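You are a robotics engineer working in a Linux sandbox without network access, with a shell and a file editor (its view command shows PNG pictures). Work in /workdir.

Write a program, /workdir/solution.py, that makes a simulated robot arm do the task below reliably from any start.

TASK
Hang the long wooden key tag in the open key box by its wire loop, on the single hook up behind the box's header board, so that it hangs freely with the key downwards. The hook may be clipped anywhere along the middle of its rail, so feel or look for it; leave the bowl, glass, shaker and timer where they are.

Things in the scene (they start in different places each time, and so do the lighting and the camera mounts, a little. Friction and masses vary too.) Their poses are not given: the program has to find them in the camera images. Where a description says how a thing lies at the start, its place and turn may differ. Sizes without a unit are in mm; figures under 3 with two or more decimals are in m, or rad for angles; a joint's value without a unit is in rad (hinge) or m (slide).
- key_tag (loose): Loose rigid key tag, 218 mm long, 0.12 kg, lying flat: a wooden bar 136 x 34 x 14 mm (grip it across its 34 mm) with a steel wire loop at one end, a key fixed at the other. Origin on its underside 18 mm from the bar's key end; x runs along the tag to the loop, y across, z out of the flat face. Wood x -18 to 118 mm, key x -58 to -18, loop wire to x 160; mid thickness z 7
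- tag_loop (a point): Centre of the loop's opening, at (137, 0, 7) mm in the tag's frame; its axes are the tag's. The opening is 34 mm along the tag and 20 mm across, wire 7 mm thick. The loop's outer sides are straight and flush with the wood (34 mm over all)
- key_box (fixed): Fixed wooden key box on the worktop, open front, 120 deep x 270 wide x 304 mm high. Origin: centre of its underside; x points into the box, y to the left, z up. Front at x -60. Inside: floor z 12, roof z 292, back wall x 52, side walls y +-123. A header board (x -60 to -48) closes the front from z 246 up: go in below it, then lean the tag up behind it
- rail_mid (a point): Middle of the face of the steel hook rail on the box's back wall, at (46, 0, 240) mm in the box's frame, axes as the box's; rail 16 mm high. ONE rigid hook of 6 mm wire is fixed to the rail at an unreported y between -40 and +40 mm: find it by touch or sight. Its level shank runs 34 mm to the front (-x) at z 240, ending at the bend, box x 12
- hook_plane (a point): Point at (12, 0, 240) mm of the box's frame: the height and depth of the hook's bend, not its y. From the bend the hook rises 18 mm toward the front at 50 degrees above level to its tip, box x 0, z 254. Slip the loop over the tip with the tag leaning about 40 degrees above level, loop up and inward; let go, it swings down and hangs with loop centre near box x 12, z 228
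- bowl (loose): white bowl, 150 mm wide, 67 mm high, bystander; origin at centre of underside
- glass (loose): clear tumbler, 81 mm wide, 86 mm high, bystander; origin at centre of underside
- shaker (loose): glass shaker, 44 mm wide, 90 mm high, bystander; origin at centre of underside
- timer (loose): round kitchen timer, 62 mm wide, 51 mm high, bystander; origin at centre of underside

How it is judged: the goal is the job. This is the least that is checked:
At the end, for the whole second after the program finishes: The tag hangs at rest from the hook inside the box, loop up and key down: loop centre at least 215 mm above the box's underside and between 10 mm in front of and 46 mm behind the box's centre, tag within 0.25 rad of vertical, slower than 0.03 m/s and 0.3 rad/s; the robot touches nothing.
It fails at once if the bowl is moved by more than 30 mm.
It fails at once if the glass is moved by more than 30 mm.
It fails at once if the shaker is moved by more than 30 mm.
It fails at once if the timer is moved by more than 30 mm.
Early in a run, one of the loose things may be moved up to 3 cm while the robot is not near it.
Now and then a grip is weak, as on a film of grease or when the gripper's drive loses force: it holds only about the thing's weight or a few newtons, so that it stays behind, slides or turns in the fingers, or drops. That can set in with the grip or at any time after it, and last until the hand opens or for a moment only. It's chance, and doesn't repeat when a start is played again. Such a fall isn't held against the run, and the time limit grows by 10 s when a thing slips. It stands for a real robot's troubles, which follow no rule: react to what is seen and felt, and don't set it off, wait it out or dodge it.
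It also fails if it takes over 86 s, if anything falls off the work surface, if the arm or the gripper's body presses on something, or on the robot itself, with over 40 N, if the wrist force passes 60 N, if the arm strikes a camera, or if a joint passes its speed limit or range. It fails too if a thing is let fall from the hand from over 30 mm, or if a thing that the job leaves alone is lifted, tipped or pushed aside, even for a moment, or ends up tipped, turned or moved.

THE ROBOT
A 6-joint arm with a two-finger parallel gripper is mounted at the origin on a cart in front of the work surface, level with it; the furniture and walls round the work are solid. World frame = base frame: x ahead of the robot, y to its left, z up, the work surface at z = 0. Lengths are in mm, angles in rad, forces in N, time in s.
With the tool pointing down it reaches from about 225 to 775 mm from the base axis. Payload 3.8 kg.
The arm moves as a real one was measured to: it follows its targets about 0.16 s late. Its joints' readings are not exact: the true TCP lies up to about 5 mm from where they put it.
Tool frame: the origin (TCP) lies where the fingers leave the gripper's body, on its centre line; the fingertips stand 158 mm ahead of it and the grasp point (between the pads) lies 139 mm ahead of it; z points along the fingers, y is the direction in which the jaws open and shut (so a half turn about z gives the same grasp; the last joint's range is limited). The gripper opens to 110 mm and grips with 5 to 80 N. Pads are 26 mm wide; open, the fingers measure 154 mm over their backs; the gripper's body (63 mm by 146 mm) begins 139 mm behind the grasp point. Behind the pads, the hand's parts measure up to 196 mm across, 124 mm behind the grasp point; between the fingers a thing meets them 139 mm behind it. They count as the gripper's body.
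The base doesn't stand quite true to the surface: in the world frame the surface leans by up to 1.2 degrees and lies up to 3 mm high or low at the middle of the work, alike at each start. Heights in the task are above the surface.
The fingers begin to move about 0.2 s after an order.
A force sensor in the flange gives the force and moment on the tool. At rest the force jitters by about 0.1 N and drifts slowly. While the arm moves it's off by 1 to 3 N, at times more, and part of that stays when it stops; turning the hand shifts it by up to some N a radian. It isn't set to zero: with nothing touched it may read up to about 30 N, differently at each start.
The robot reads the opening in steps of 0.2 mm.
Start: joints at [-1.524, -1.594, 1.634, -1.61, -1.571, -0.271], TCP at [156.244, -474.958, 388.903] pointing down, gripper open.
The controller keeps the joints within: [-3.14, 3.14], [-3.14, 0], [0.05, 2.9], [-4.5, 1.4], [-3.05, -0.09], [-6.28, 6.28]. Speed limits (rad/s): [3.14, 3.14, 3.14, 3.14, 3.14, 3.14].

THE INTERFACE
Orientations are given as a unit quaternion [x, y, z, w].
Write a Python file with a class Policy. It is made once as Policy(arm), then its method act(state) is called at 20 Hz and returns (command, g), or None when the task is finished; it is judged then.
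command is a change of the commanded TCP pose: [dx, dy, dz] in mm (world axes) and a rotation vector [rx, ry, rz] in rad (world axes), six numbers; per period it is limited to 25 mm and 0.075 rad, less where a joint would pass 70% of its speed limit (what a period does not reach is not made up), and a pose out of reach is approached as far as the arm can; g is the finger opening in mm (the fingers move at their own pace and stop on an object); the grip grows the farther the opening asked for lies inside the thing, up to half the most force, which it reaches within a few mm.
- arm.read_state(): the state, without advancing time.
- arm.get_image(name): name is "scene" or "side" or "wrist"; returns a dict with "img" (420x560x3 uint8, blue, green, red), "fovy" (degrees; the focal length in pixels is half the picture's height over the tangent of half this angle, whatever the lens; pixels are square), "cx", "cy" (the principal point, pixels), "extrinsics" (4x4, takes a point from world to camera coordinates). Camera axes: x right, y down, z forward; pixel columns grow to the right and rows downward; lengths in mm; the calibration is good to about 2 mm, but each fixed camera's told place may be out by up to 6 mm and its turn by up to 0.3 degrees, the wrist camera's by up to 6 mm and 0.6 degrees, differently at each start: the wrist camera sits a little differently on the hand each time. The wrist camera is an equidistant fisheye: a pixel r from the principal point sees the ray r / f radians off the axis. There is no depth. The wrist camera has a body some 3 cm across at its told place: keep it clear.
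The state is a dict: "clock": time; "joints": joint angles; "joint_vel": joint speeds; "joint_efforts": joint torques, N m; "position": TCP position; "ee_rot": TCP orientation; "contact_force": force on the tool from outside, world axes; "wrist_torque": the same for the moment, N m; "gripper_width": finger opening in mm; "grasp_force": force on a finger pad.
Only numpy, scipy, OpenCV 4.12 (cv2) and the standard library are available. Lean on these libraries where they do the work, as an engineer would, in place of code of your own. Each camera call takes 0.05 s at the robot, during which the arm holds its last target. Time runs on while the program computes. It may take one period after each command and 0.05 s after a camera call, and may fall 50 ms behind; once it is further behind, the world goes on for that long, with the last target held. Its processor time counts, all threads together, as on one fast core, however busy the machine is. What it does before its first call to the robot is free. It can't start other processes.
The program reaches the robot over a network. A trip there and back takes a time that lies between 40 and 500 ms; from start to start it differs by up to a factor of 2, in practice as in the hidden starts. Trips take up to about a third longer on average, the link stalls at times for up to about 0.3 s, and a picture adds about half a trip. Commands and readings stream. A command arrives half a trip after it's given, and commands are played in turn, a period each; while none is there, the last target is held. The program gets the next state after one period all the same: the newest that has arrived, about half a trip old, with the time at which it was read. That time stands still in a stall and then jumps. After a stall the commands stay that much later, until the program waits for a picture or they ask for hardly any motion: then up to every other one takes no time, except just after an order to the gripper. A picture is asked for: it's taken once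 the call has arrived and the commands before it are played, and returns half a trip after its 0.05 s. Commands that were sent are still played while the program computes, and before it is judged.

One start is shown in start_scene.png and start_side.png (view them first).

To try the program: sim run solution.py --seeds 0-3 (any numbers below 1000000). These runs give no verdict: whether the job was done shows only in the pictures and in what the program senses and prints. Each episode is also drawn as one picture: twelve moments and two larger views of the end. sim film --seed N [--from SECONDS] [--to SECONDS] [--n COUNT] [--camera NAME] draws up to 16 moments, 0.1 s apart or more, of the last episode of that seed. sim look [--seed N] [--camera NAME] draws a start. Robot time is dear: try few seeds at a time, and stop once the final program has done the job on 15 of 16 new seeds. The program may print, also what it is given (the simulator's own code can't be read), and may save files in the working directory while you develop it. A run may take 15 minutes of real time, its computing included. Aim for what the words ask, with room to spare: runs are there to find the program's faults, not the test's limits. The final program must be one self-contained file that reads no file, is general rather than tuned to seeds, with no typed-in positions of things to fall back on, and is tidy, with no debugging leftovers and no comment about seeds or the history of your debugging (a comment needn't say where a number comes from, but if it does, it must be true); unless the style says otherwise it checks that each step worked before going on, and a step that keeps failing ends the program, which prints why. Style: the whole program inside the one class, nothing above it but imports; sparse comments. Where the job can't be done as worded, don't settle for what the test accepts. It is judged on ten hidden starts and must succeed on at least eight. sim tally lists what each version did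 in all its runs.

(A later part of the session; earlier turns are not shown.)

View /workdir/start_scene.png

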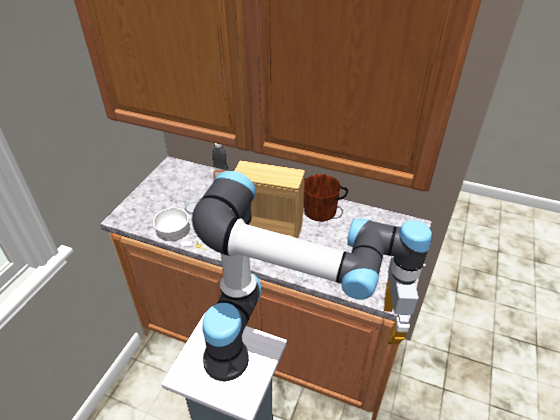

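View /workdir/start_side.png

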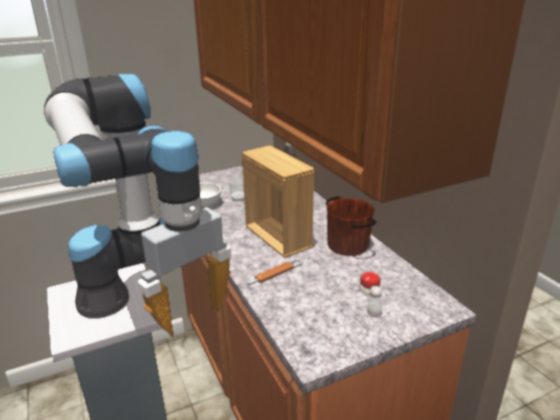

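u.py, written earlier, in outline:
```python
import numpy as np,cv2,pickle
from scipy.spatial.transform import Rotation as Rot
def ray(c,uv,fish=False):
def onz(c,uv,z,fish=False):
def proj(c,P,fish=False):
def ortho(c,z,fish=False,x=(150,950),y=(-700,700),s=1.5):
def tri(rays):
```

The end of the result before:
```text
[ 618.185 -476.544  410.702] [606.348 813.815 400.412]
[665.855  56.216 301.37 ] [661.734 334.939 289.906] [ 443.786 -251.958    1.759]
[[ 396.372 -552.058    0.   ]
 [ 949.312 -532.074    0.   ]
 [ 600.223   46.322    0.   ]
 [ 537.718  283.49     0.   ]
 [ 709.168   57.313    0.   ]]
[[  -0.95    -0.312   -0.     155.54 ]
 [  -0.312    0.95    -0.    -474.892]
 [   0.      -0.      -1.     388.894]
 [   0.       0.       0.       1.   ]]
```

```bash
cd /workdir; python3 -c "
from u import *
im=[cv2.imread(f'pics/look_{i}.png')[110:390,170:500] for i in [10,11,12,13,16,17,20,23]]
M=np.vstack([np.hstack(im[i*4:i*4+4]) for i in range(2)])
h=cv2.cvtColor(M,cv2.COLOR_BGR2HSV)
H=cv2.applyColorMap(np.clip(h[...,0].astype(int)*8,0,255).astype('u1'),cv2.COLORMAP_JET);H[h[...,1]<60]=0
S=cv2.applyColorMap(h[...,1],cv2.COLORMAP_JET)
cv2.imwrite('m.png',np.vstack([M,H,S]))
"
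```

View /workdir/m.png

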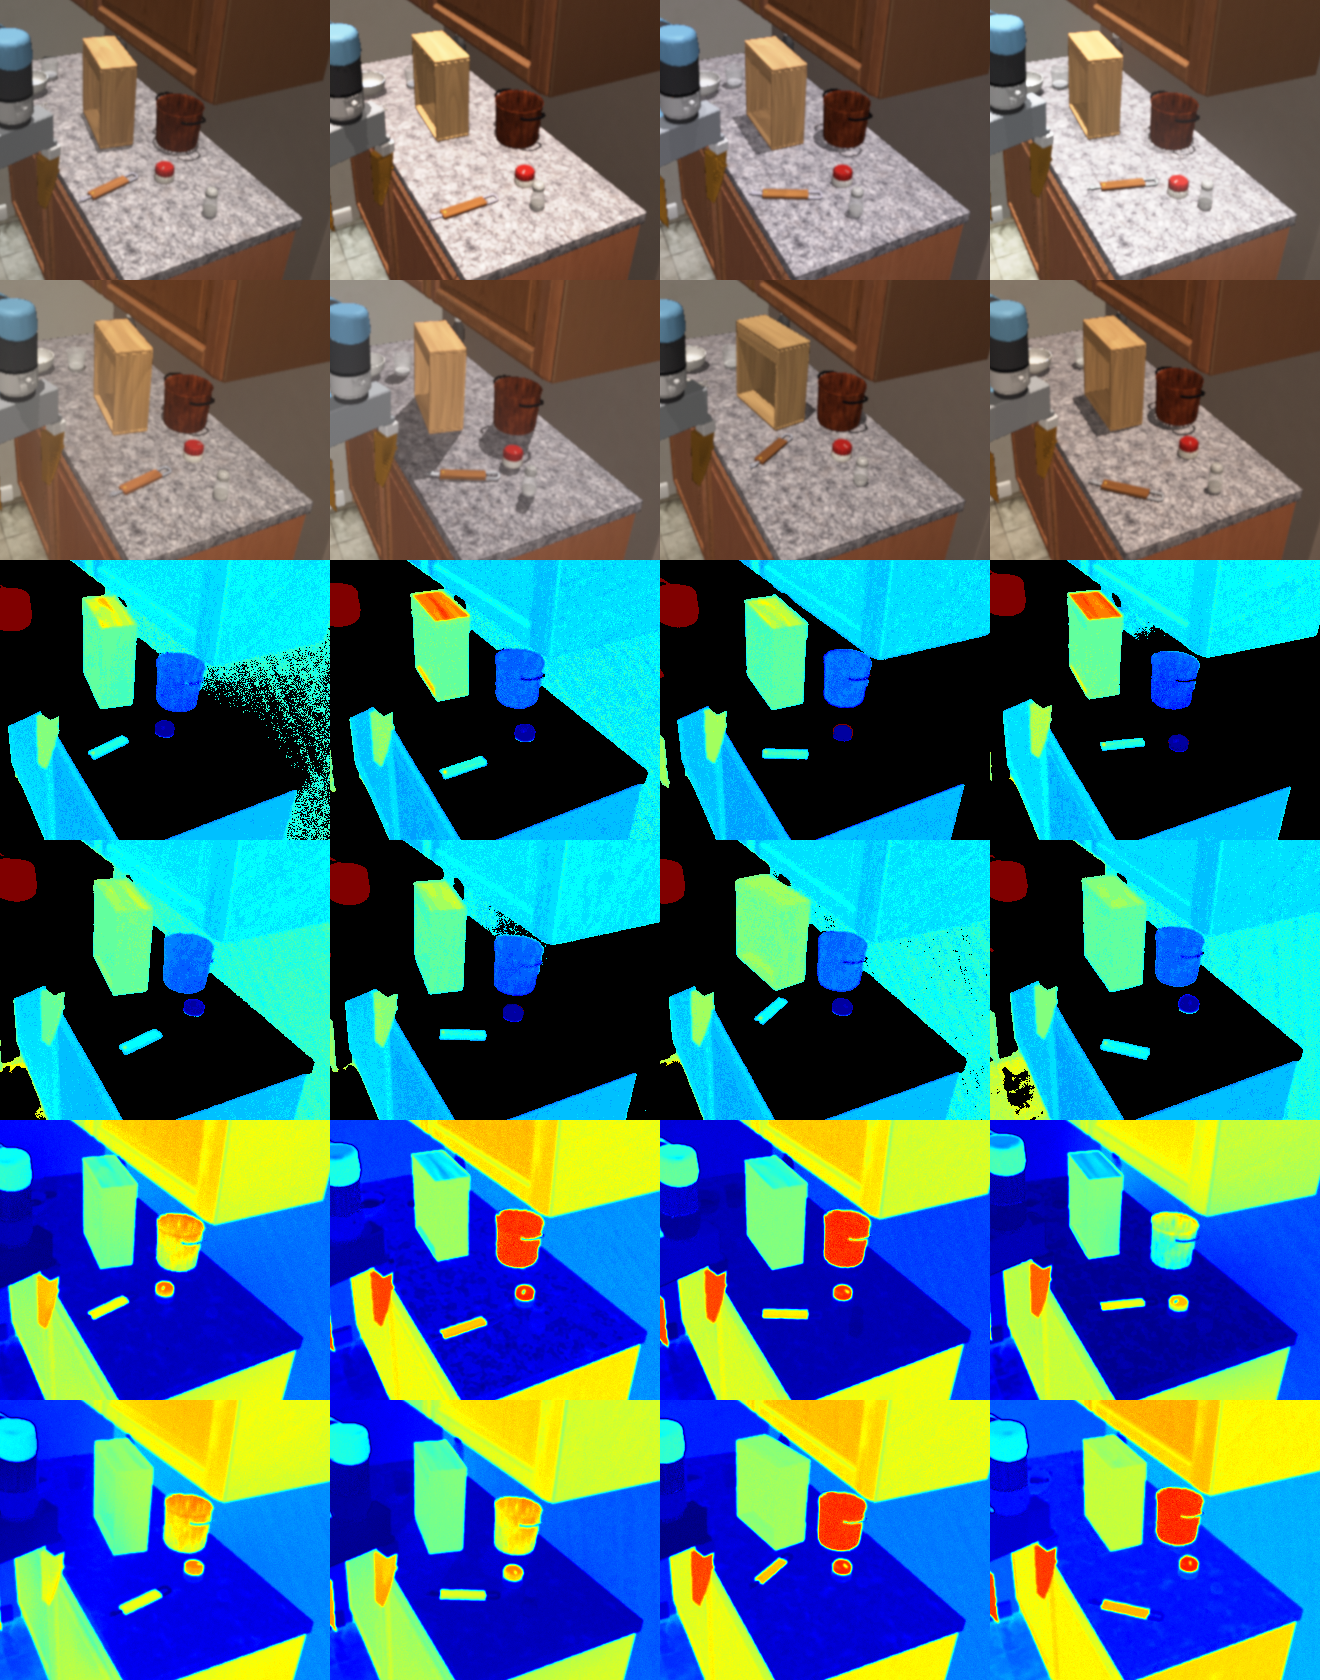

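```bash
cd /workdir; cat > base.py <<'E'
import cv2
import numpy as np
from scipy.optimize import least_squares
from scipy.spatial.transform import Rotation as Rot


class Base:
    GRASP = 139.0
    def __init__(self, arm):
        self.arm = arm
        self.opening = 110.0
        self.steps = self.run()

    def act(self, state):
        self.state = state
        delta = next(self.steps, None)
        return None if delta is None else (delta, self.opening)

    @staticmethod
    def pose(xyz=(0, 0, 0), yaw=0.0, pitch=0.0):
        T = np.eye(4)
        T[:3, :3] = Rot.from_euler("ZY", [yaw, pitch]).as_matrix()
        T[:3, 3] = xyz
        return T

    @staticmethod
    def apply(T, points):
        return np.asarray(points, float) @ T[:3, :3].T + T[:3, 3]

    @staticmethod
    def corners(lo, hi):
        return np.array([(x, y, z) for x in (lo[0], hi[0]) for y in (lo[1], hi[1]) for z in (lo[2], hi[2])], float)

    def tool(self):
        T = np.eye(4)
        T[:3, :3] = Rot.from_quat(self.state["ee_rot"]).as_matrix()
        T[:3, 3] = self.state["position"]
        return T

    def picture(self, name):
        v = self.arm.get_image(name)
        self.state = self.arm.read_state()
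        v['f'] = 210 / np.tan(np.radians(v["fovy"]) / 2)
        v['fish'] = name == 'wrist'
        v['state'] = self.state
        v['tool'] = self.tool()
        return v

    @staticmethod
    def flat(view, uv):
        p = (uv - [view['cx'], view['cy']]) / view['f']
        if view['fish']:
            r = np.linalg.norm(p, axis=1, keepdims=True) + 1e-9
            p = p / r * np.tan(r)
        return p

    def gap(self, view, pts, corners):
        q = self.apply(view['extrinsics'], corners)
        q = q[:, :2] / q[:, 2:]
        h = q[cv2.convexHull(q.astype('f4'), returnPoints=False).ravel()]
        e = np.roll(h, -1, 0) - h
        n = np.c_[e[:, 1], -e[:, 0]] / (np.linalg.norm(e, axis=1, keepdims=True) + 1e-12)
        return (pts @ n.T - (n * h).sum(1)).max(1) * view['f']

    def onz(self, view, pts, z):
        C = np.linalg.inv(view['extrinsics'])
        d = np.c_[pts, np.ones(len(pts))] @ C[:3, :3].T
        return C[:3, 3] + d * (z - C[2, 3]) / d[:, 2:]

    def rough(self, view, lo, hi, corners, z):
        hsv = cv2.cvtColor(cv2.GaussianBlur(view['img'], (3, 3), 0), cv2.COLOR_BGR2HSV)
        m = cv2.morphologyEx(cv2.inRange(hsv, lo, hi), cv2.MORPH_OPEN, np.ones((3, 3), 'u1'))
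        best = None
        for c in cv2.findContours(m, cv2.RETR_EXTERNAL, cv2.CHAIN_APPROX_NONE)[0]:
            if not 100 < cv2.contourArea(c) < 30000: continue
            p = self.flat(view, c[::max(1, len(c) // 80), 0])
            x0 = self.onz(view, p.mean(0)[None], z)[0]
            if not 300 < x0[0] < 900: continue
            r = least_squares(lambda x: self.gap(view, p, self.apply(self.pose((x[0], x[1], 0), x[2]), corners)) + .5, [x0[0], x0[1], 0], x_scale=[1, 1, .01], loss='soft_l1', max_nfev=20)
            if best is None or r.cost / len(p) < best[0]: best = (r.cost / len(p), r.x)
        print('rough', best)
        return self.pose((*best[1][:2], 0), best[1][2])

    def send(self, T):
        d = np.r_[T[:3, 3] - self.cmd[:3, 3], Rot.from_matrix(T[:3, :3] @ self.cmd[:3, :3].T).as_rotvec()]
        self.cmd = T
        return d

    def move(self, T, speed=250, turn=0.8):
        A = self.cmd
        a, b = self.apply(A, (0, 0, 139)), self.apply(T, (0, 0, 139))
        w = Rot.from_matrix(T[:3, :3] @ A[:3, :3].T).as_rotvec()
        n = int(20 * 1.57 * max(np.linalg.norm(b - a) / speed, np.linalg.norm(w) / turn, .2)) + 1
        for i in range(1, n + 1):
            s = .5 - .5 * np.cos(np.pi * i / n)
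            P = np.eye(4)
            P[:3, :3] = Rot.from_rotvec(w * s).as_matrix() @ A[:3, :3]
            P[:3, 3] = a + s * (b - a) - 139 * P[:3, 2]
            yield self.send(P)

    def wait(self, t):
        for _ in range(int(t * 20)):
            yield np.zeros(6)

    def hand(self, frame, point, lean):
        """Tool with its grasp point at `point`; lean 0 points down, pi/2 along the frame's x."""
        return frame @ self.pose(point, 0, np.pi - lean) @ self.pose((0, 0, -139))
E
cat > p1.py <<'E'
import sys; sys.path.insert(0,'/workdir')
from base import *
import pickle,time
np.set_printoptions(precision=2,suppress=True,linewidth=150)
class Policy(Base):
    def act(s,st):
        s.tr=getattr(s,'tr',[]); r=Base.act(s,st); s.tr.append((st,s.cmd.copy(),s.opening)); return r
    def snap(s,n,side=False):
        yield from s.wait(.6)
        s.d[n]=s.picture('wrist'); print(n,s.state['clock'],s.state['joints'],s.state['position']-s.cmd[:3,3],s.state['contact_force'],s.state['gripper_width'],s.state['grasp_force'])
        if side: s.d[n+'_side']=s.picture('side')
    def run(s):
        s.cmd=s.tool(); s.d={}
        v=s.d['side']=s.picture('side')
        B=s.rough(v,(14,90,40),(35,200,255),s.corners((-60,-135,0),(60,135,304)),150)
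        T=s.rough(v,(6,110,40),(17,255,255),s.corners((-68,-17,0),(68,17,14)),7)@s.pose((-50,0,0))
        s.d['B']=B;s.d['T']=T
        R=np.radians
        yield from s.move(s.hand(T,(40,0,130),-R(15)),350,1.1)
        yield from s.snap('t0')
        yield from s.move(s.hand(B,(-170,0,150),R(55)),300)
        yield from s.snap('b0')
        yield from s.move(s.hand(B,(-70,0,120),R(82)))
        yield from s.snap('b1',True)
        s.opening=40
        yield from s.move(s.hand(B,(-30,-40,110),R(84)))
        yield from s.snap('b2')
        yield from s.move(s.hand(B,(-30,40,110),R(84)))
        yield from s.snap('b3')
        yield from s.move(s.hand(B,(-150,0,140),R(60)))
        s.opening=80
        yield from s.move(s.hand(T,(40,0,70),-R(5)),300)
        yield from s.snap('t1',True)
        yield from s.move(s.hand(T,(40,0,27),0),100)
        yield from s.snap('t2')
        s.opening=20
        yield from s.wait(.8)
        yield from s.snap('t3',True)
        yield from s.move(s.hand(T,(20,0,80),0),100)
        yield from s.snap('h0')
        yield from s.move(s.hand(B,(-150,0,130),R(45)),200)
        yield from s.snap('h1')
        yield from s.move(s.hand(B,(-100,0,150),R(45)),100)
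        yield from s.snap('h2',True)
        s.d['tr']=s.tr
        pickle.dump(s.d,open('/workdir/d/p1_%d.pkl'%B[1,3],'wb'))
E
python3 -c "
from p1 import *
for i in range(2):
  d=pickle.load(open(f'd/p0_{i}.pkl','rb'));v=d['side'];v['f']=210/np.tan(np.radians(v['fovy']/2));v['fish']=False
  s=Policy(None);t=time.time()
  s.rough(v,(14,90,40),(35,200,255),s.corners((-60,-135,0),(60,135,304)),150)
  s.rough(v,(6,110,40),(17,255,255),s.corners((-68,-17,0),(68,17,14)),7);print(time.time()-t)
"
```

```text
rough (np.float64(0.19281204065026702), array([623.5 , 178.41,   0.16]))
rough (np.float64(0.4394116048089129), array([ 508.27, -251.26,    0.13]))
0.1916790008544922
rough (np.float64(1.1413419229031463), array([628.69, 102.51,  -0.28]))
rough (np.float64(0.6600948091878683), array([ 515.95, -243.6 ,    0.18]))
0.14686059951782227
```

```bash
cd /workdir; python3 - <<'E'
s=open('p1.py').read()
s=s.replace("""        yield from s.move(s.hand(T,(40,0,27),0),100)
        yield from s.snap('t2')
""","""        yield from s.move(s.hand(T,(40,0,30),0),100)
        yield from s.snap('t2')
        f0=s.state['contact_force'][2]
        for i in range(50):
            yield s.send(s.pose((0,0,-.5))@s.cmd)
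            if s.state['contact_force'][2]-f0>4: break
        z=s.state['position'][2]; print('touch',z-158,s.cmd[2,3]-158)
        for i in range(12):
            yield s.send(s.pose((0,0,z+2.5-s.cmd[2,3]))@s.cmd); print(s.state['position'][2]-158,s.state['contact_force'][2]-f0)
""")
open('p1.py','w').write(s)
E
sim run p1.py --seeds 0-1
```

```text
seed 0: stopped at 2.23 s: the arm or the gripper's body pressed on something with over 40 N (arm wrist2 on upper_side_c8) (2.23 s)
  peaks (forces smoothed over 0.04 s; joint_speed as a share of its limit): {'wrist_N': 6.26, 'joint_speed': 0.23}
  printed:
    rough (np.float64(2.4104753007004036), array([643.37,  97.3 ,  -0.62]))
    rough (np.float64(0.6600948091878683), array([ 515.95, -243.6 ,    0.18]))
seed 1: stopped at 2.18 s: the arm or the gripper's body pressed on something with over 40 N (arm wrist2 on upper_side_c8) (2.18 s)
  peaks (forces smoothed over 0.04 s; joint_speed as a share of its limit): {'wrist_N': 5.83, 'joint_speed': 0.23}
  printed:
    rough (np.float64(0.19036630448414796), array([623.38, 178.14,   0.16]))
    rough (np.float64(0.4320716139914994), array([ 508.26, -251.22,    0.13]))
seed 0 drawn, picture: /workdir/pics/film_4_0.png
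seed 1 drawn, picture: /workdir/pics/film_4_1.png
2 run
```

```bash
cd /workdir; sed -i 's/(40,0,130),-R(15)/(40,0,130),R(15)/; s/(40,0,70),-R(5)/(40,0,70),R(5)/' p1.py
python3 -c "
from p1 import *
d=pickle.load(open(f'd/p0_1.pkl','rb'));v=d['side'];v['f']=210/np.tan(np.radians(v['fovy']/2));v['fish']=False
import u
s=Policy(None)
hsv = cv2.cvtColor(cv2.GaussianBlur(v['img'], (3, 3), 0), cv2.COLOR_BGR2HSV)
m = cv2.inRange(hsv, (14,90,40),(35,200,255))
B=s.rough(v,(14,90,40),(35,200,255),s.corners((-60,-135,0),(60,135,304)),150)
im=v['img'].copy()
for p in u.proj(v,s.apply(B,s.corners((-60,-135,0),(60,135,304)))): cv2.circle(im,tuple(int(a) for a in p.round()),1,(0,0,255))
o=np.hstack([im[120:280,200:360],cv2.cvtColor(m,8)[120:280,200:360],hsv[120:280,200:360,[0,0,0]]*8])
print(hsv[200,250:320:3])
cv2.imwrite('m.png',cv2.resize(o,None,fx=3.5,fy=3.5,interpolation=0))
"
```

View /workdir/m.png

```text
rough (np.float64(1.1413419229031463), array([628.69 , 102.513,  -0.277]))
[[  0   7 114]
 [175  13 119]
 [177  14 165]
 [ 13  89 129]
 [ 14 125 118]
 [ 14 126 119]
 [ 14 125 120]
 [ 14 128 132]
 [ 14 125 124]
 [ 14 126 121]
 [ 14 124 123]
 [ 14 125 122]
 [ 14 126 117]
 [ 14 127 129]
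 [ 14 125 133]
 [ 13 125 133]
 [ 14 126 128]
 [ 14 124 121]
 [ 14 125 122]
 [ 14 125 116]
 [ 12  82 131]
 [177  13 174]
 [169  12 174]
 [165  12 171]]
```

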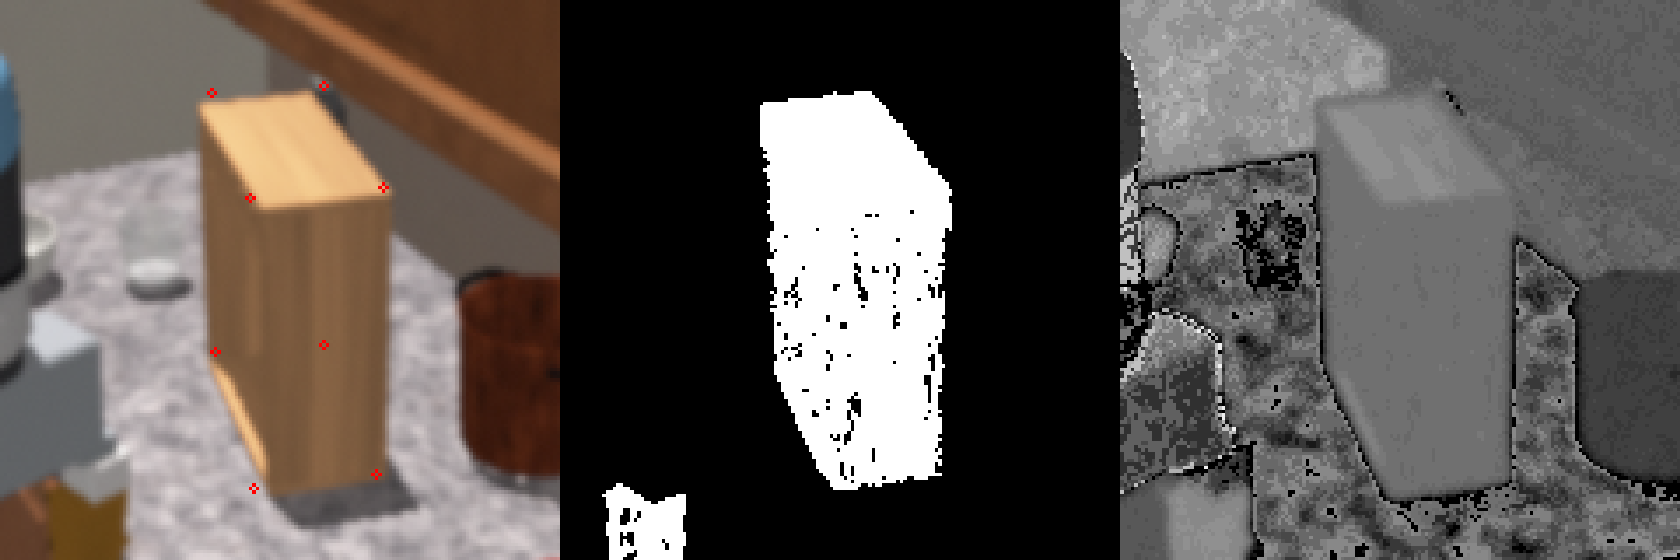

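```bash
cd /workdir; cat > c.py <<'E'
from u import *
o=[]
for i in [2,5,8]+list(range(10,26)):
    im=cv2.GaussianBlur(cv2.imread(f'pics/look_{i}.png'),(3,3),0)
    hsv=cv2.cvtColor(im,cv2.COLOR_BGR2HSV)
    w=im[320:350,290:340].reshape(-1,3).mean(0); w=w/w.mean()
    hb=cv2.cvtColor((im/w/255).astype('f4'),cv2.COLOR_BGR2HSV)
    m=(hb[...,1]>.33)
    def st(m): return np.percentile(hb[m][:,0],[2,50,98]).round(0),np.percentile(hb[m][:,1],[10,50,98]).round(2)
    a=np.zeros_like(m);a[170:230,240:300]=1
    b=np.zeros_like(m);b[270:330,275:325]=1
    c=np.zeros_like(m);c[60:120,280:400]=1
    print(i,w,'box',*st(m&a),'tag',*st(m&b),'cab',*st(m&c),'wall',np.median(hb[230:260,420:460,1]).round(2))
E
python3 c.py
```

```text
2 [0.952 0.983 1.065] box [35. 36. 37.] [0.49 0.5  0.5 ] tag [23. 26. 29.] [0.42 0.64 0.66] cab [23. 25. 26.] [0.6  0.64 0.65] wall 0.17
5 [0.986 0.983 1.031] box [34. 35. 52.] [0.4  0.48 0.49] tag [26. 30. 36.] [0.42 0.61 0.63] cab [23. 25. 26.] [0.58 0.63 0.64] wall 0.16
8 [0.984 0.979 1.037] box [33. 35. 50.] [0.43 0.47 0.47] tag [26. 28. 29.] [0.44 0.62 0.64] cab [23. 25. 26.] [0.6  0.64 0.65] wall 0.17
10 [0.974 0.983 1.043] box [31. 33. 44.] [0.44 0.46 0.49] tag [24. 27. 28.] [0.41 0.57 0.59] cab [23. 25. 26.] [0.62 0.66 0.68] wall 0.18
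11 [0.948 0.984 1.068] box [34. 35. 47.] [0.46 0.47 0.48] tag [24. 29. 37.] [0.44 0.63 0.65] cab [22. 24. 25.] [0.61 0.65 0.66] wall 0.18
12 [1.007 0.971 1.022] box [32. 33. 42.] [0.46 0.49 0.5 ] tag [26. 30. 32.] [0.44 0.63 0.64] cab [23. 25. 26.] [0.63 0.67 0.68] wall 0.18
13 [0.995 0.99  1.015] box [31. 32. 35.] [0.46 0.48 0.5 ] tag [23. 28. 34.] [0.41 0.59 0.63] cab [22. 24. 25.] [0.6  0.64 0.65] wall 0.17
14 [0.942 0.988 1.07 ] box [30. 31. 38.] [0.43 0.46 0.49] tag [23. 27. 32.] [0.4  0.55 0.57] cab [22. 24. 26.] [0.6  0.64 0.66] wall 0.18
15 [0.978 0.983 1.039] box [29. 30. 48.] [0.44 0.46 0.49] tag [25. 29. 35.] [0.41 0.56 0.57] cab [22. 24. 26.] [0.59 0.64 0.65] wall 0.16
16 [0.944 0.983 1.073] box [34. 35. 39.] [0.39 0.43 0.47] tag [24. 26. 31.] [0.4  0.54 0.56] cab [23. 25. 26.] [0.59 0.64 0.65] wall 0.16
17 [0.983 0.976 1.041] box [32. 34. 41.] [0.43 0.46 0.47] tag [26. 28. 31.] [0.4  0.55 0.58] cab [23. 25. 26.] [0.6  0.64 0.65] wall 0.17
18 [0.994 0.986 1.02 ] box [23. 33. 40.] [0.47 0.48 0.49] tag [24. 28. 29.] [0.42 0.62 0.64] cab [22. 24. 26.] [0.59 0.64 0.66] wall 0.18
19 [0.994 0.981 1.025] box [34. 35. 42.] [0.48 0.5  0.51] tag [25. 28. 29.] [0.43 0.63 0.65] cab [23. 25. 27.] [0.57 0.64 0.66] wall 0.17
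20 [0.965 0.979 1.056] box [35. 36. 39.] [0.47 0.48 0.49] tag [25. 27. 28.] [0.44 0.64 0.66] cab [23. 25. 26.] [0.61 0.65 0.67] wall 0.17
21 [0.979 0.985 1.037] box [34. 36. 40.] [0.45 0.47 0.48] tag [25. 27. 30.] [0.43 0.64 0.66] cab [23. 25. 27.] [0.59 0.66 0.68] wall 0.18
22 [0.971 0.985 1.044] box [35. 36. 37.] [0.5  0.51 0.52] tag [23. 27. 33.] [0.44 0.64 0.66] cab [23. 24. 26.] [0.62 0.66 0.67] wall 0.18
23 [0.897 0.976 1.128] box [35. 37. 44.] [0.44 0.45 0.46] tag [27. 29. 34.] [0.42 0.61 0.62] cab [23. 25. 27.] [0.58 0.62 0.64] wall 0.12
24 [0.973 0.98  1.047] box [37. 38. 41.] [0.45 0.46 0.47] tag [26. 29. 32.] [0.43 0.62 0.64] cab [23. 25. 26.] [0.59 0.64 0.65] wall 0.17
25 [0.978 0.982 1.04 ] box [31. 33. 35.] [0.49 0.5  0.51] tag [25. 28. 32.] [0.43 0.66 0.67] cab [23. 25. 26.] [0.62 0.66 0.67] wall 0.17
```

```bash
cd /workdir; python3 - <<'E'
s=open('base.py').read()
s=s.replace("""        hsv = cv2.cvtColor(cv2.GaussianBlur(view['img'], (3, 3), 0), cv2.COLOR_BGR2HSV)
""","""        im = cv2.GaussianBlur(view['img'], (3, 3), 0)
        px = im[::4, ::4].reshape(-1, 3).astype('f4')
        px = px[(px.min(1) > .72 * px.max(1)) & (px.max(1) < 250) & (px.min(1) > 60)]
        w = np.median(px / px.mean(1, keepdims=True), 0); print('wb', w)
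        hsv = cv2.cvtColor((im / w / 255).astype('f4'), cv2.COLOR_BGR2HSV)
""")
open('base.py','w').write(s)
s=open('p1.py').read()
s=s.replace("(14,90,40),(35,200,255)","(27,.3,.1),(65,.56,2)").replace("(6,110,40),(17,255,255)","(15,.38,.1),(42,.8,2)")
open('p1.py','w').write(s)
E
python3 -c "
from p1 import *
for i in range(2):
  d=pickle.load(open(f'd/p0_{i}.pkl','rb'));v=d['side'];v['f']=210/np.tan(np.radians(v['fovy']/2));v['fish']=False
  s=Policy(None);t=time.time()
  s.rough(v,(27,.3,.1),(65,.56,2),s.corners((-60,-135,0),(60,135,304)),150)
  s.rough(v,(15,.38,.1),(42,.8,2),s.corners((-68,-17,0),(68,17,14)),7);print(time.time()-t)
"
```

```text
wb [0.91 1.   1.09]
rough (np.float64(0.28395025188104556), array([623.86, 179.71,   0.14]))
wb [0.91 1.   1.09]
rough (np.float64(0.6313876008373632), array([ 510.62, -251.32,    0.13]))
0.2692282199859619
wb [0.95 1.   1.05]
rough (np.float64(0.2680801131988116), array([624.55,  95.62,  -0.24]))
wb [0.95 1.   1.05]
rough (np.float64(0.7117876346873232), array([ 515.54, -243.9 ,    0.18]))
0.26061439514160156
```

```bash
cd /workdir; sim run p1.py --seeds 0-1
```

```text
seed 0: ran (31.02 s, 0.05 s of it while the program computed)
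  peaks (forces smoothed over 0.04 s; joint_speed as a share of its limit): {'wrist_N': 24.79, 'joint_speed': 0.65}
  printed:
    wb [0.95 1.   1.05]
    rough (np.float64(0.30191394738842), array([624.72,  95.2 ,  -0.24]))
    wb [0.95 1.   1.05]
    rough (np.float64(0.7032662797769913), array([ 515.53, -243.85,    0.18]))
    t0 3.3083 [-0.82 -1.52  1.94 -2.13 -1.35 -0.99] [-0.   -0.01 -0.  ] [ -4.79   1.15 -12.46] 109.92800000000001 0.0
    b0 6.2667 [ 0.28 -1.63  2.63 -3.46 -1.99  0.32] [ 0.01 -0.01  0.  ] [ -0.04   2.73 -15.77] 109.92800000000001 0.0
    b1 8.125 [ 0.25 -0.86  2.41 -4.5  -2.06  0.09] [13.31 13.37 21.68] [  2.66   3.06 -16.68] 109.92800000000001 0.0
    b2 9.7667 [ 0.1  -0.85  2.38 -4.5  -1.93  0.06] [23.09 21.17 36.16] [  2.02   2.63 -16.14] 40.015 0.0
    b3 11.3083 [ 0.31 -0.83  2.22 -4.34 -2.14  0.1 ] [22.76 19.49 36.17] [-12.34 -17.64 -16.16] 39.71300000000001 11.927084512717556
    t1 15.1 [-0.66 -1.38  1.79 -2.02 -1.56 -0.84] [23.09 21.16 36.17] [ -4.92   1.66 -11.08] 80.03 0.0
    t2 16.9583 [-0.62 -1.29  1.77 -2.03 -1.62 -0.8 ] [23.09 21.16 36.16] [ -5.2    1.58 -10.31] 80.03 0.0
    touch 26.08660279378489 -13.999999999999915
    25.580934854346197 0.27068858445789523
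    25.244545591029663 0.6470700329723655
    24.74030095166549 0.18324999033618639
    24.24583137563465 0.8362164366216991
    23.503941566575605 1.2346637030037915
    23.31284803828717 -1.0830183342997035
    28.859346761931846 -2.11504648839138
    35.03075485228578 0.4709241625288687
    40.53198211630149 2.0294212434967687
    44.042729377389236 1.0511244529844852
    44.92128992140567 0.15918951195028797
    46.00001939701855 0.13653129282111287
    t3 21.8167 [-0.62 -1.29  1.77 -2.03 -1.62 -0.8 ] [23.09 21.17 18.58] [ -5.04   1.58 -10.33] 19.932000000000002 0.0
    h0 23.6333 [-0.65 -1.36  1.77 -1.96 -1.62 -0.83] [23.09 21.16 18.58] [ -5.45   1.4  -10.42] 19.932000000000002 0.0
    h1 27.5917 [ 0.24 -1.66  2.4  -2.98 -1.91  0.37] [23.1  21.16 18.58] [ -0.99   3.59 -14.74] 19.932000000000002 0.0
    h2 29.3333 [ 0.18 -1.61  2.29 -2.93 -1.87  0.32] [23.08 21.16 18.56] [ -1.96   3.14 -14.51] 19.932000000000002 0.0
seed 1: ran (30.85 s)
  peaks (forces smoothed over 0.04 s; joint_speed as a share of its limit): {'wrist_N': 3.31, 'joint_speed': 0.69}
  printed:
    wb [0.91 1.   1.09]
    rough (np.float64(0.28561304392548864), array([623.75, 179.52,   0.14]))
    wb [0.91 1.   1.09]
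    rough (np.float64(0.6286801262287581), array([ 510.82, -251.34,    0.13]))
    t0 3.0833 [-0.84 -1.53  1.95 -2.15 -1.36 -0.95] [-0.    0.    0.01] [ 1.06  0.22 -1.86] 109.92800000000001 0.0
    b0 6.1917 [-0.08 -1.8   2.77 -3.49 -1.39 -0.13] [0.   0.01 0.01] [-3.12 -0.74 -0.44] 109.92800000000001 0.0
    b1 8.0167 [ 0.01 -0.97  2.54 -4.5  -1.45 -0.03] [18.45 10.26 42.18] [-4.93 -0.78 -0.49] 109.92800000000001 0.0
    b2 9.6083 [-0.1  -0.9   2.45 -4.5  -1.33 -0.05] [20.46 11.07 45.33] [-5.3  -0.6  -0.68] 40.015 0.0
    b3 11.075 [ 0.16 -0.9   2.38 -4.44 -1.59  0.  ] [20.46 11.07 45.32] [-4.55 -0.92 -1.33] 40.015 0.0
    t1 15.0333 [-0.69 -1.38  1.75 -1.96 -1.57 -0.81] [20.47 11.07 45.32] [ 2.31  0.99 -2.61] 80.03 0.0
    t2 16.8417 [-0.65 -1.29  1.74 -1.97 -1.63 -0.78] [20.46 11.07 45.33] [ 2.46  0.24 -2.83] 80.03 0.0
    touch 34.59145613176591 -13.999999999999943
    34.00428859781914 -0.46161066574987153
    33.672665534034905 -0.049363983592959126
    33.08691677090877 -0.34713756618283265
    32.5005462675625 -0.24013687293463626
    33.300026205879306 -4.937558297721006
    38.03344960211393 -1.4885274022791526
    47.29819821991288 1.8545677232158526
    51.52199551569427 0.6434380697252173
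    53.543315226909016 0.5939192168303564
    54.884573401510096 -0.485412227698661
    55.49196049623703 -0.6777103614995208
    55.934618255230816 -0.4240952367822044
    t3 21.6167 [-0.65 -1.29  1.74 -1.97 -1.63 -0.78] [20.47 11.07 19.24] [ 2.49  0.2  -3.43] 19.932000000000002 0.0
    h0 23.2833 [-0.68 -1.35  1.75 -1.92 -1.63 -0.8 ] [20.47 11.07 19.24] [ 2.9   1.18 -2.8 ] 19.932000000000002 0.0
    h1 27.475 [ 0.02 -1.78  2.5  -2.99 -1.5  -0.09] [20.46 11.07 19.22] [-1.   -0.22 -0.6 ] 19.932000000000002 0.0
    h2 29.2083 [ 0.04 -1.69  2.35 -2.95 -1.51 -0.08] [20.46 11.07 19.25] [-0.92  0.08 -1.1 ] 19.932000000000002 0.0
seed 0 drawn, picture: /workdir/pics/film_6_0.png
seed 1 drawn, picture: /workdir/pics/film_6_1.png
2 run
```

```bash
cd /workdir; python3 -c "
from u import *
o=[]
for n in ['95','179']:
  d=pickle.load(open(f'd/p1_{n}.pkl','rb'))
  o+=[d[k]['img'] for k in ['t0','b0','b1','b2','b1_side','t2']]
cv2.imwrite('m.png',np.vstack([np.hstack(o[i*3:i*3+3]) for i in range(4)]))
"
```

View /workdir/m.png

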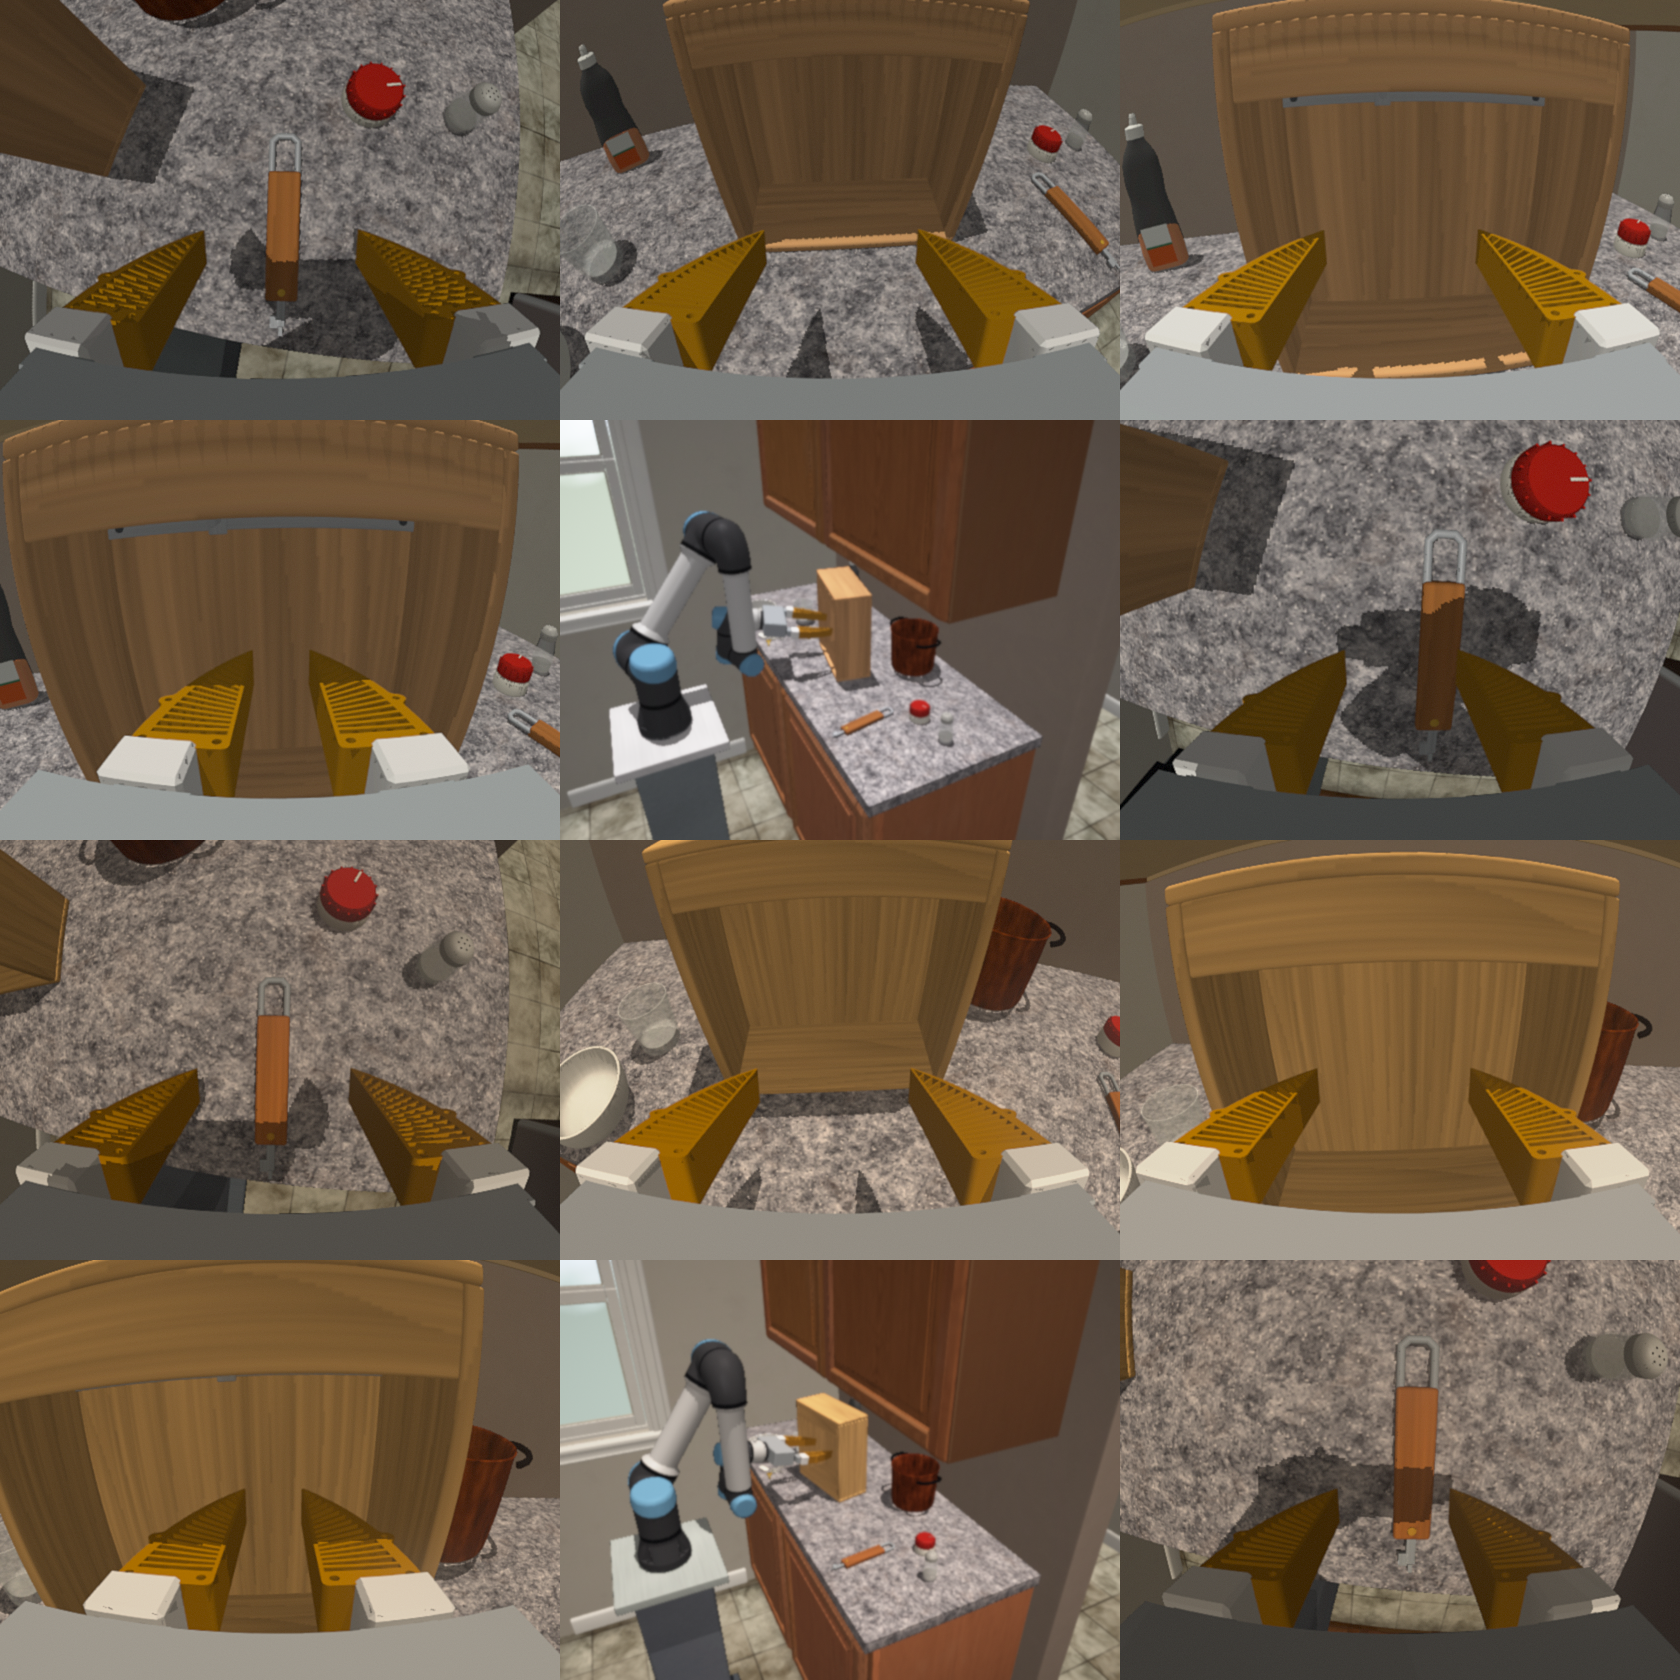

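```bash
cd /workdir; cat >> base.py <<'E'

    R0 = np.array([[0, 1, 0], [0, 0, 1], [1, 0, 0]], float)

    def fk(self, q):
        R = Rot.from_euler("ZY", [[q[0], a] for a in np.cumsum(q[1:4])]).as_matrix()
        w = [0, 0, 162.5] + 425 * R[0, :, 0] + 392.2 * R[1, :, 0] + 133.3 * R[0, :, 1] - 99.7 * R[2, :, 2]
        T = np.eye(4)
        T[:3, :3] = R[2] @ Rot.from_euler("ZY", [-q[4], q[5]]).as_matrix() @ self.R0
        T[:3, 3] = w + 183 * T[:3, 2]
        return T

    def ik(self, T, roll=0.0):
        w = T[:3, 3] - 183 * T[:3, 2]
        q1 = np.arctan2(w[1], w[0]) - np.arcsin(133.3 / np.hypot(w[0], w[1]))
        back = Rot.from_euler("z", -q1).as_matrix()
        pitch, bend, q6 = Rot.from_matrix(back @ T[:3, :3] @ self.R0.T).as_euler("YZY")
        pitch = (pitch + 1.5 * np.pi) % (2 * np.pi) - 1.5 * np.pi
        r, h = (back @ w)[0] + 99.7 * np.sin(pitch), w[2] + 99.7 * np.cos(pitch) - 162.5
        q3 = np.arccos((r * r + h * h - 425 ** 2 - 392.2 ** 2) / (2 * 425 * 392.2))
        q2 = -np.arctan2(h, r) - np.arctan2(392.2 * np.sin(q3), 425 + 392.2 * np.cos(q3))
        return np.array([q1, q2, q3, pitch - q2 - q3, -bend, roll + (q6 - roll + np.pi) % (2 * np.pi) - np.pi])

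    def travel(self, T, roll, t):
        a = self.ik(self.cmd, self.state['joints'][5]); b = self.ik(T, roll)
        n = int(t * 20)
        for i in range(1, n + 1):
            s = .5 - .5 * np.cos(np.pi * i / n)
            yield self.send(self.fk(a + s * (b - a)))
E
cat > k.py <<'E'
from base import *
import pickle
np.set_printoptions(precision=2,suppress=True,linewidth=150)
s=Base.__new__(Base)
d=pickle.load(open('d/p1_95.pkl','rb'))
for k in ['side','b1','t2']:
    print(s.fk(d[k]['state']['joints'])-d[k]['tool'], s.ik(d[k]['tool'])-d[k]['state']['joints'])
R=np.radians
flip=s.pose(yaw=np.pi)
import itertools
def rng(f,roll=0):
    Q=np.array([s.ik(f(s.pose((x,y,0),a)),roll) for x in(595,650) for y in (70,200) for a in (-.3,0,.3)]);return Q.min(0),Q.max(0)
print('look',*rng(lambda B:s.hand(B,(-50,0,200),R(75))@flip,3))
print('look',*rng(lambda B:s.hand(B,(-40,0,190),R(72))@flip,3))
for y in(-40,40):
  print('insp',*rng(lambda B:s.hand(B,(-150,y,130),R(55))))
  print('insp',*rng(lambda B:s.hand(B,(-135,y,130),R(50))))
  for l in (65,70,75,80): print(l,*rng(lambda B:s.hand(B,(12-108*np.cos(R(l)),y,240-108*np.sin(R(l))),R(l))))
q0=d['side']['state']['joints'];q1=s.ik(s.hand(d['B'],(-130,0,220),R(60))@flip,3)
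for t in np.linspace(0,1,11):
    T=s.fk(q0+t*(q1-q0));print(s.apply(T,(0,0,158)),s.apply(T,(0,0,-243)))
E
python3 k.py
```

```text
[[ 0.    0.    0.   -0.7 ]
 [ 0.   -0.    0.    0.07]
 [-0.    0.    0.   -0.01]
 [ 0.    0.    0.    0.  ]] [ 0.  0. -0.  0. -0.  0.]
[[-0.   -0.    0.   -0.36]
 [ 0.    0.    0.   -0.57]
 [ 0.    0.   -0.   -0.91]
 [ 0.    0.    0.    0.  ]] [ 0. -0. -0.  0. -0.  0.]
[[-0.    0.   -0.   -0.48]
 [ 0.   -0.   -0.   -0.48]
 [ 0.   -0.   -0.   -0.09]
 [ 0.    0.    0.    0.  ]] [ 0.  0. -0.  0.  0.  0.]
look [-0.7  -1.36  2.18 -4.26 -2.38  2.76] [ 0.54 -1.09  2.72 -3.88 -0.62  3.42]
look [-0.65 -1.39  2.18 -4.15 -2.33  2.74] [ 0.51 -1.11  2.69 -3.79 -0.69  3.46]
insp [-1.02 -2.08  2.42 -3.65 -2.26 -1.15] [ 0.58 -1.39  2.91 -2.61 -0.65  0.61]
insp [-0.87 -1.98  2.37 -3.43 -2.16 -0.99] [ 0.51 -1.45  2.8  -2.72 -0.79  0.59]
65 [-0.67 -1.35  2.27 -4.04 -2.19 -0.55] [ 0.4  -1.13  2.67 -3.73 -0.73  0.34]
70 [-0.68 -1.17  2.25 -4.29 -2.22 -0.47] [ 0.4  -1.03  2.66 -3.94 -0.68  0.28]
75 [-0.67 -1.    2.22 -4.51 -2.24 -0.36] [ 0.4  -0.93  2.63 -4.11 -0.64  0.21]
80 [-0.67 -0.86  2.17 -4.69 -2.25 -0.25] [ 0.39 -0.83  2.58 -4.27 -0.63  0.14]
insp [-0.86 -2.29  2.22 -3.66 -2.34 -0.92] [ 0.72 -1.27  2.88 -2.67 -0.72  0.75]
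insp [-0.68 -2.1   2.18 -3.42 -2.24 -0.76] [ 0.65 -1.32  2.78 -2.85 -0.88  0.73]
65 [-0.47 -1.34  2.09 -4.04 -2.31 -0.39] [ 0.54 -1.05  2.69 -3.59 -0.89  0.44]
70 [-0.47 -1.16  2.07 -4.27 -2.35 -0.32] [ 0.55 -0.96  2.68 -3.77 -0.86  0.37]
75 [-0.47 -0.98  2.03 -4.47 -2.38 -0.25] [ 0.55 -0.87  2.64 -3.95 -0.83  0.28]
80 [-0.46 -0.86  1.98 -4.65 -2.39 -0.16] [ 0.54 -0.77  2.58 -4.11 -0.82  0.19]
[ 155.54 -474.89  230.89] [ 155.54 -474.89  631.89]
[ 228.58 -469.04  212.16] [ 235.88 -426.63  610.85]
[ 303.17 -447.85  197.47] [ 302.85 -362.33  589.25]
[ 375.24 -410.59  186.8 ] [ 353.01 -285.66  567.19]
[ 440.53 -357.74  180.07] [ 383.89 -201.03  544.81]
[ 494.95 -291.01  177.13] [ 394.21 -113.32  522.21]
[ 534.93 -213.26  177.79] [383.9  -27.6  499.54]
[ 557.77 -128.35  181.78] [354.17  51.19 476.93]
[561.89 -40.85 188.8 ] [307.39 118.58 454.53]
[547.06  44.32 198.5 ] [246.99 170.8  432.5 ]
[514.45 122.27 210.5 ] [177.19 205.05 411.  ]
```

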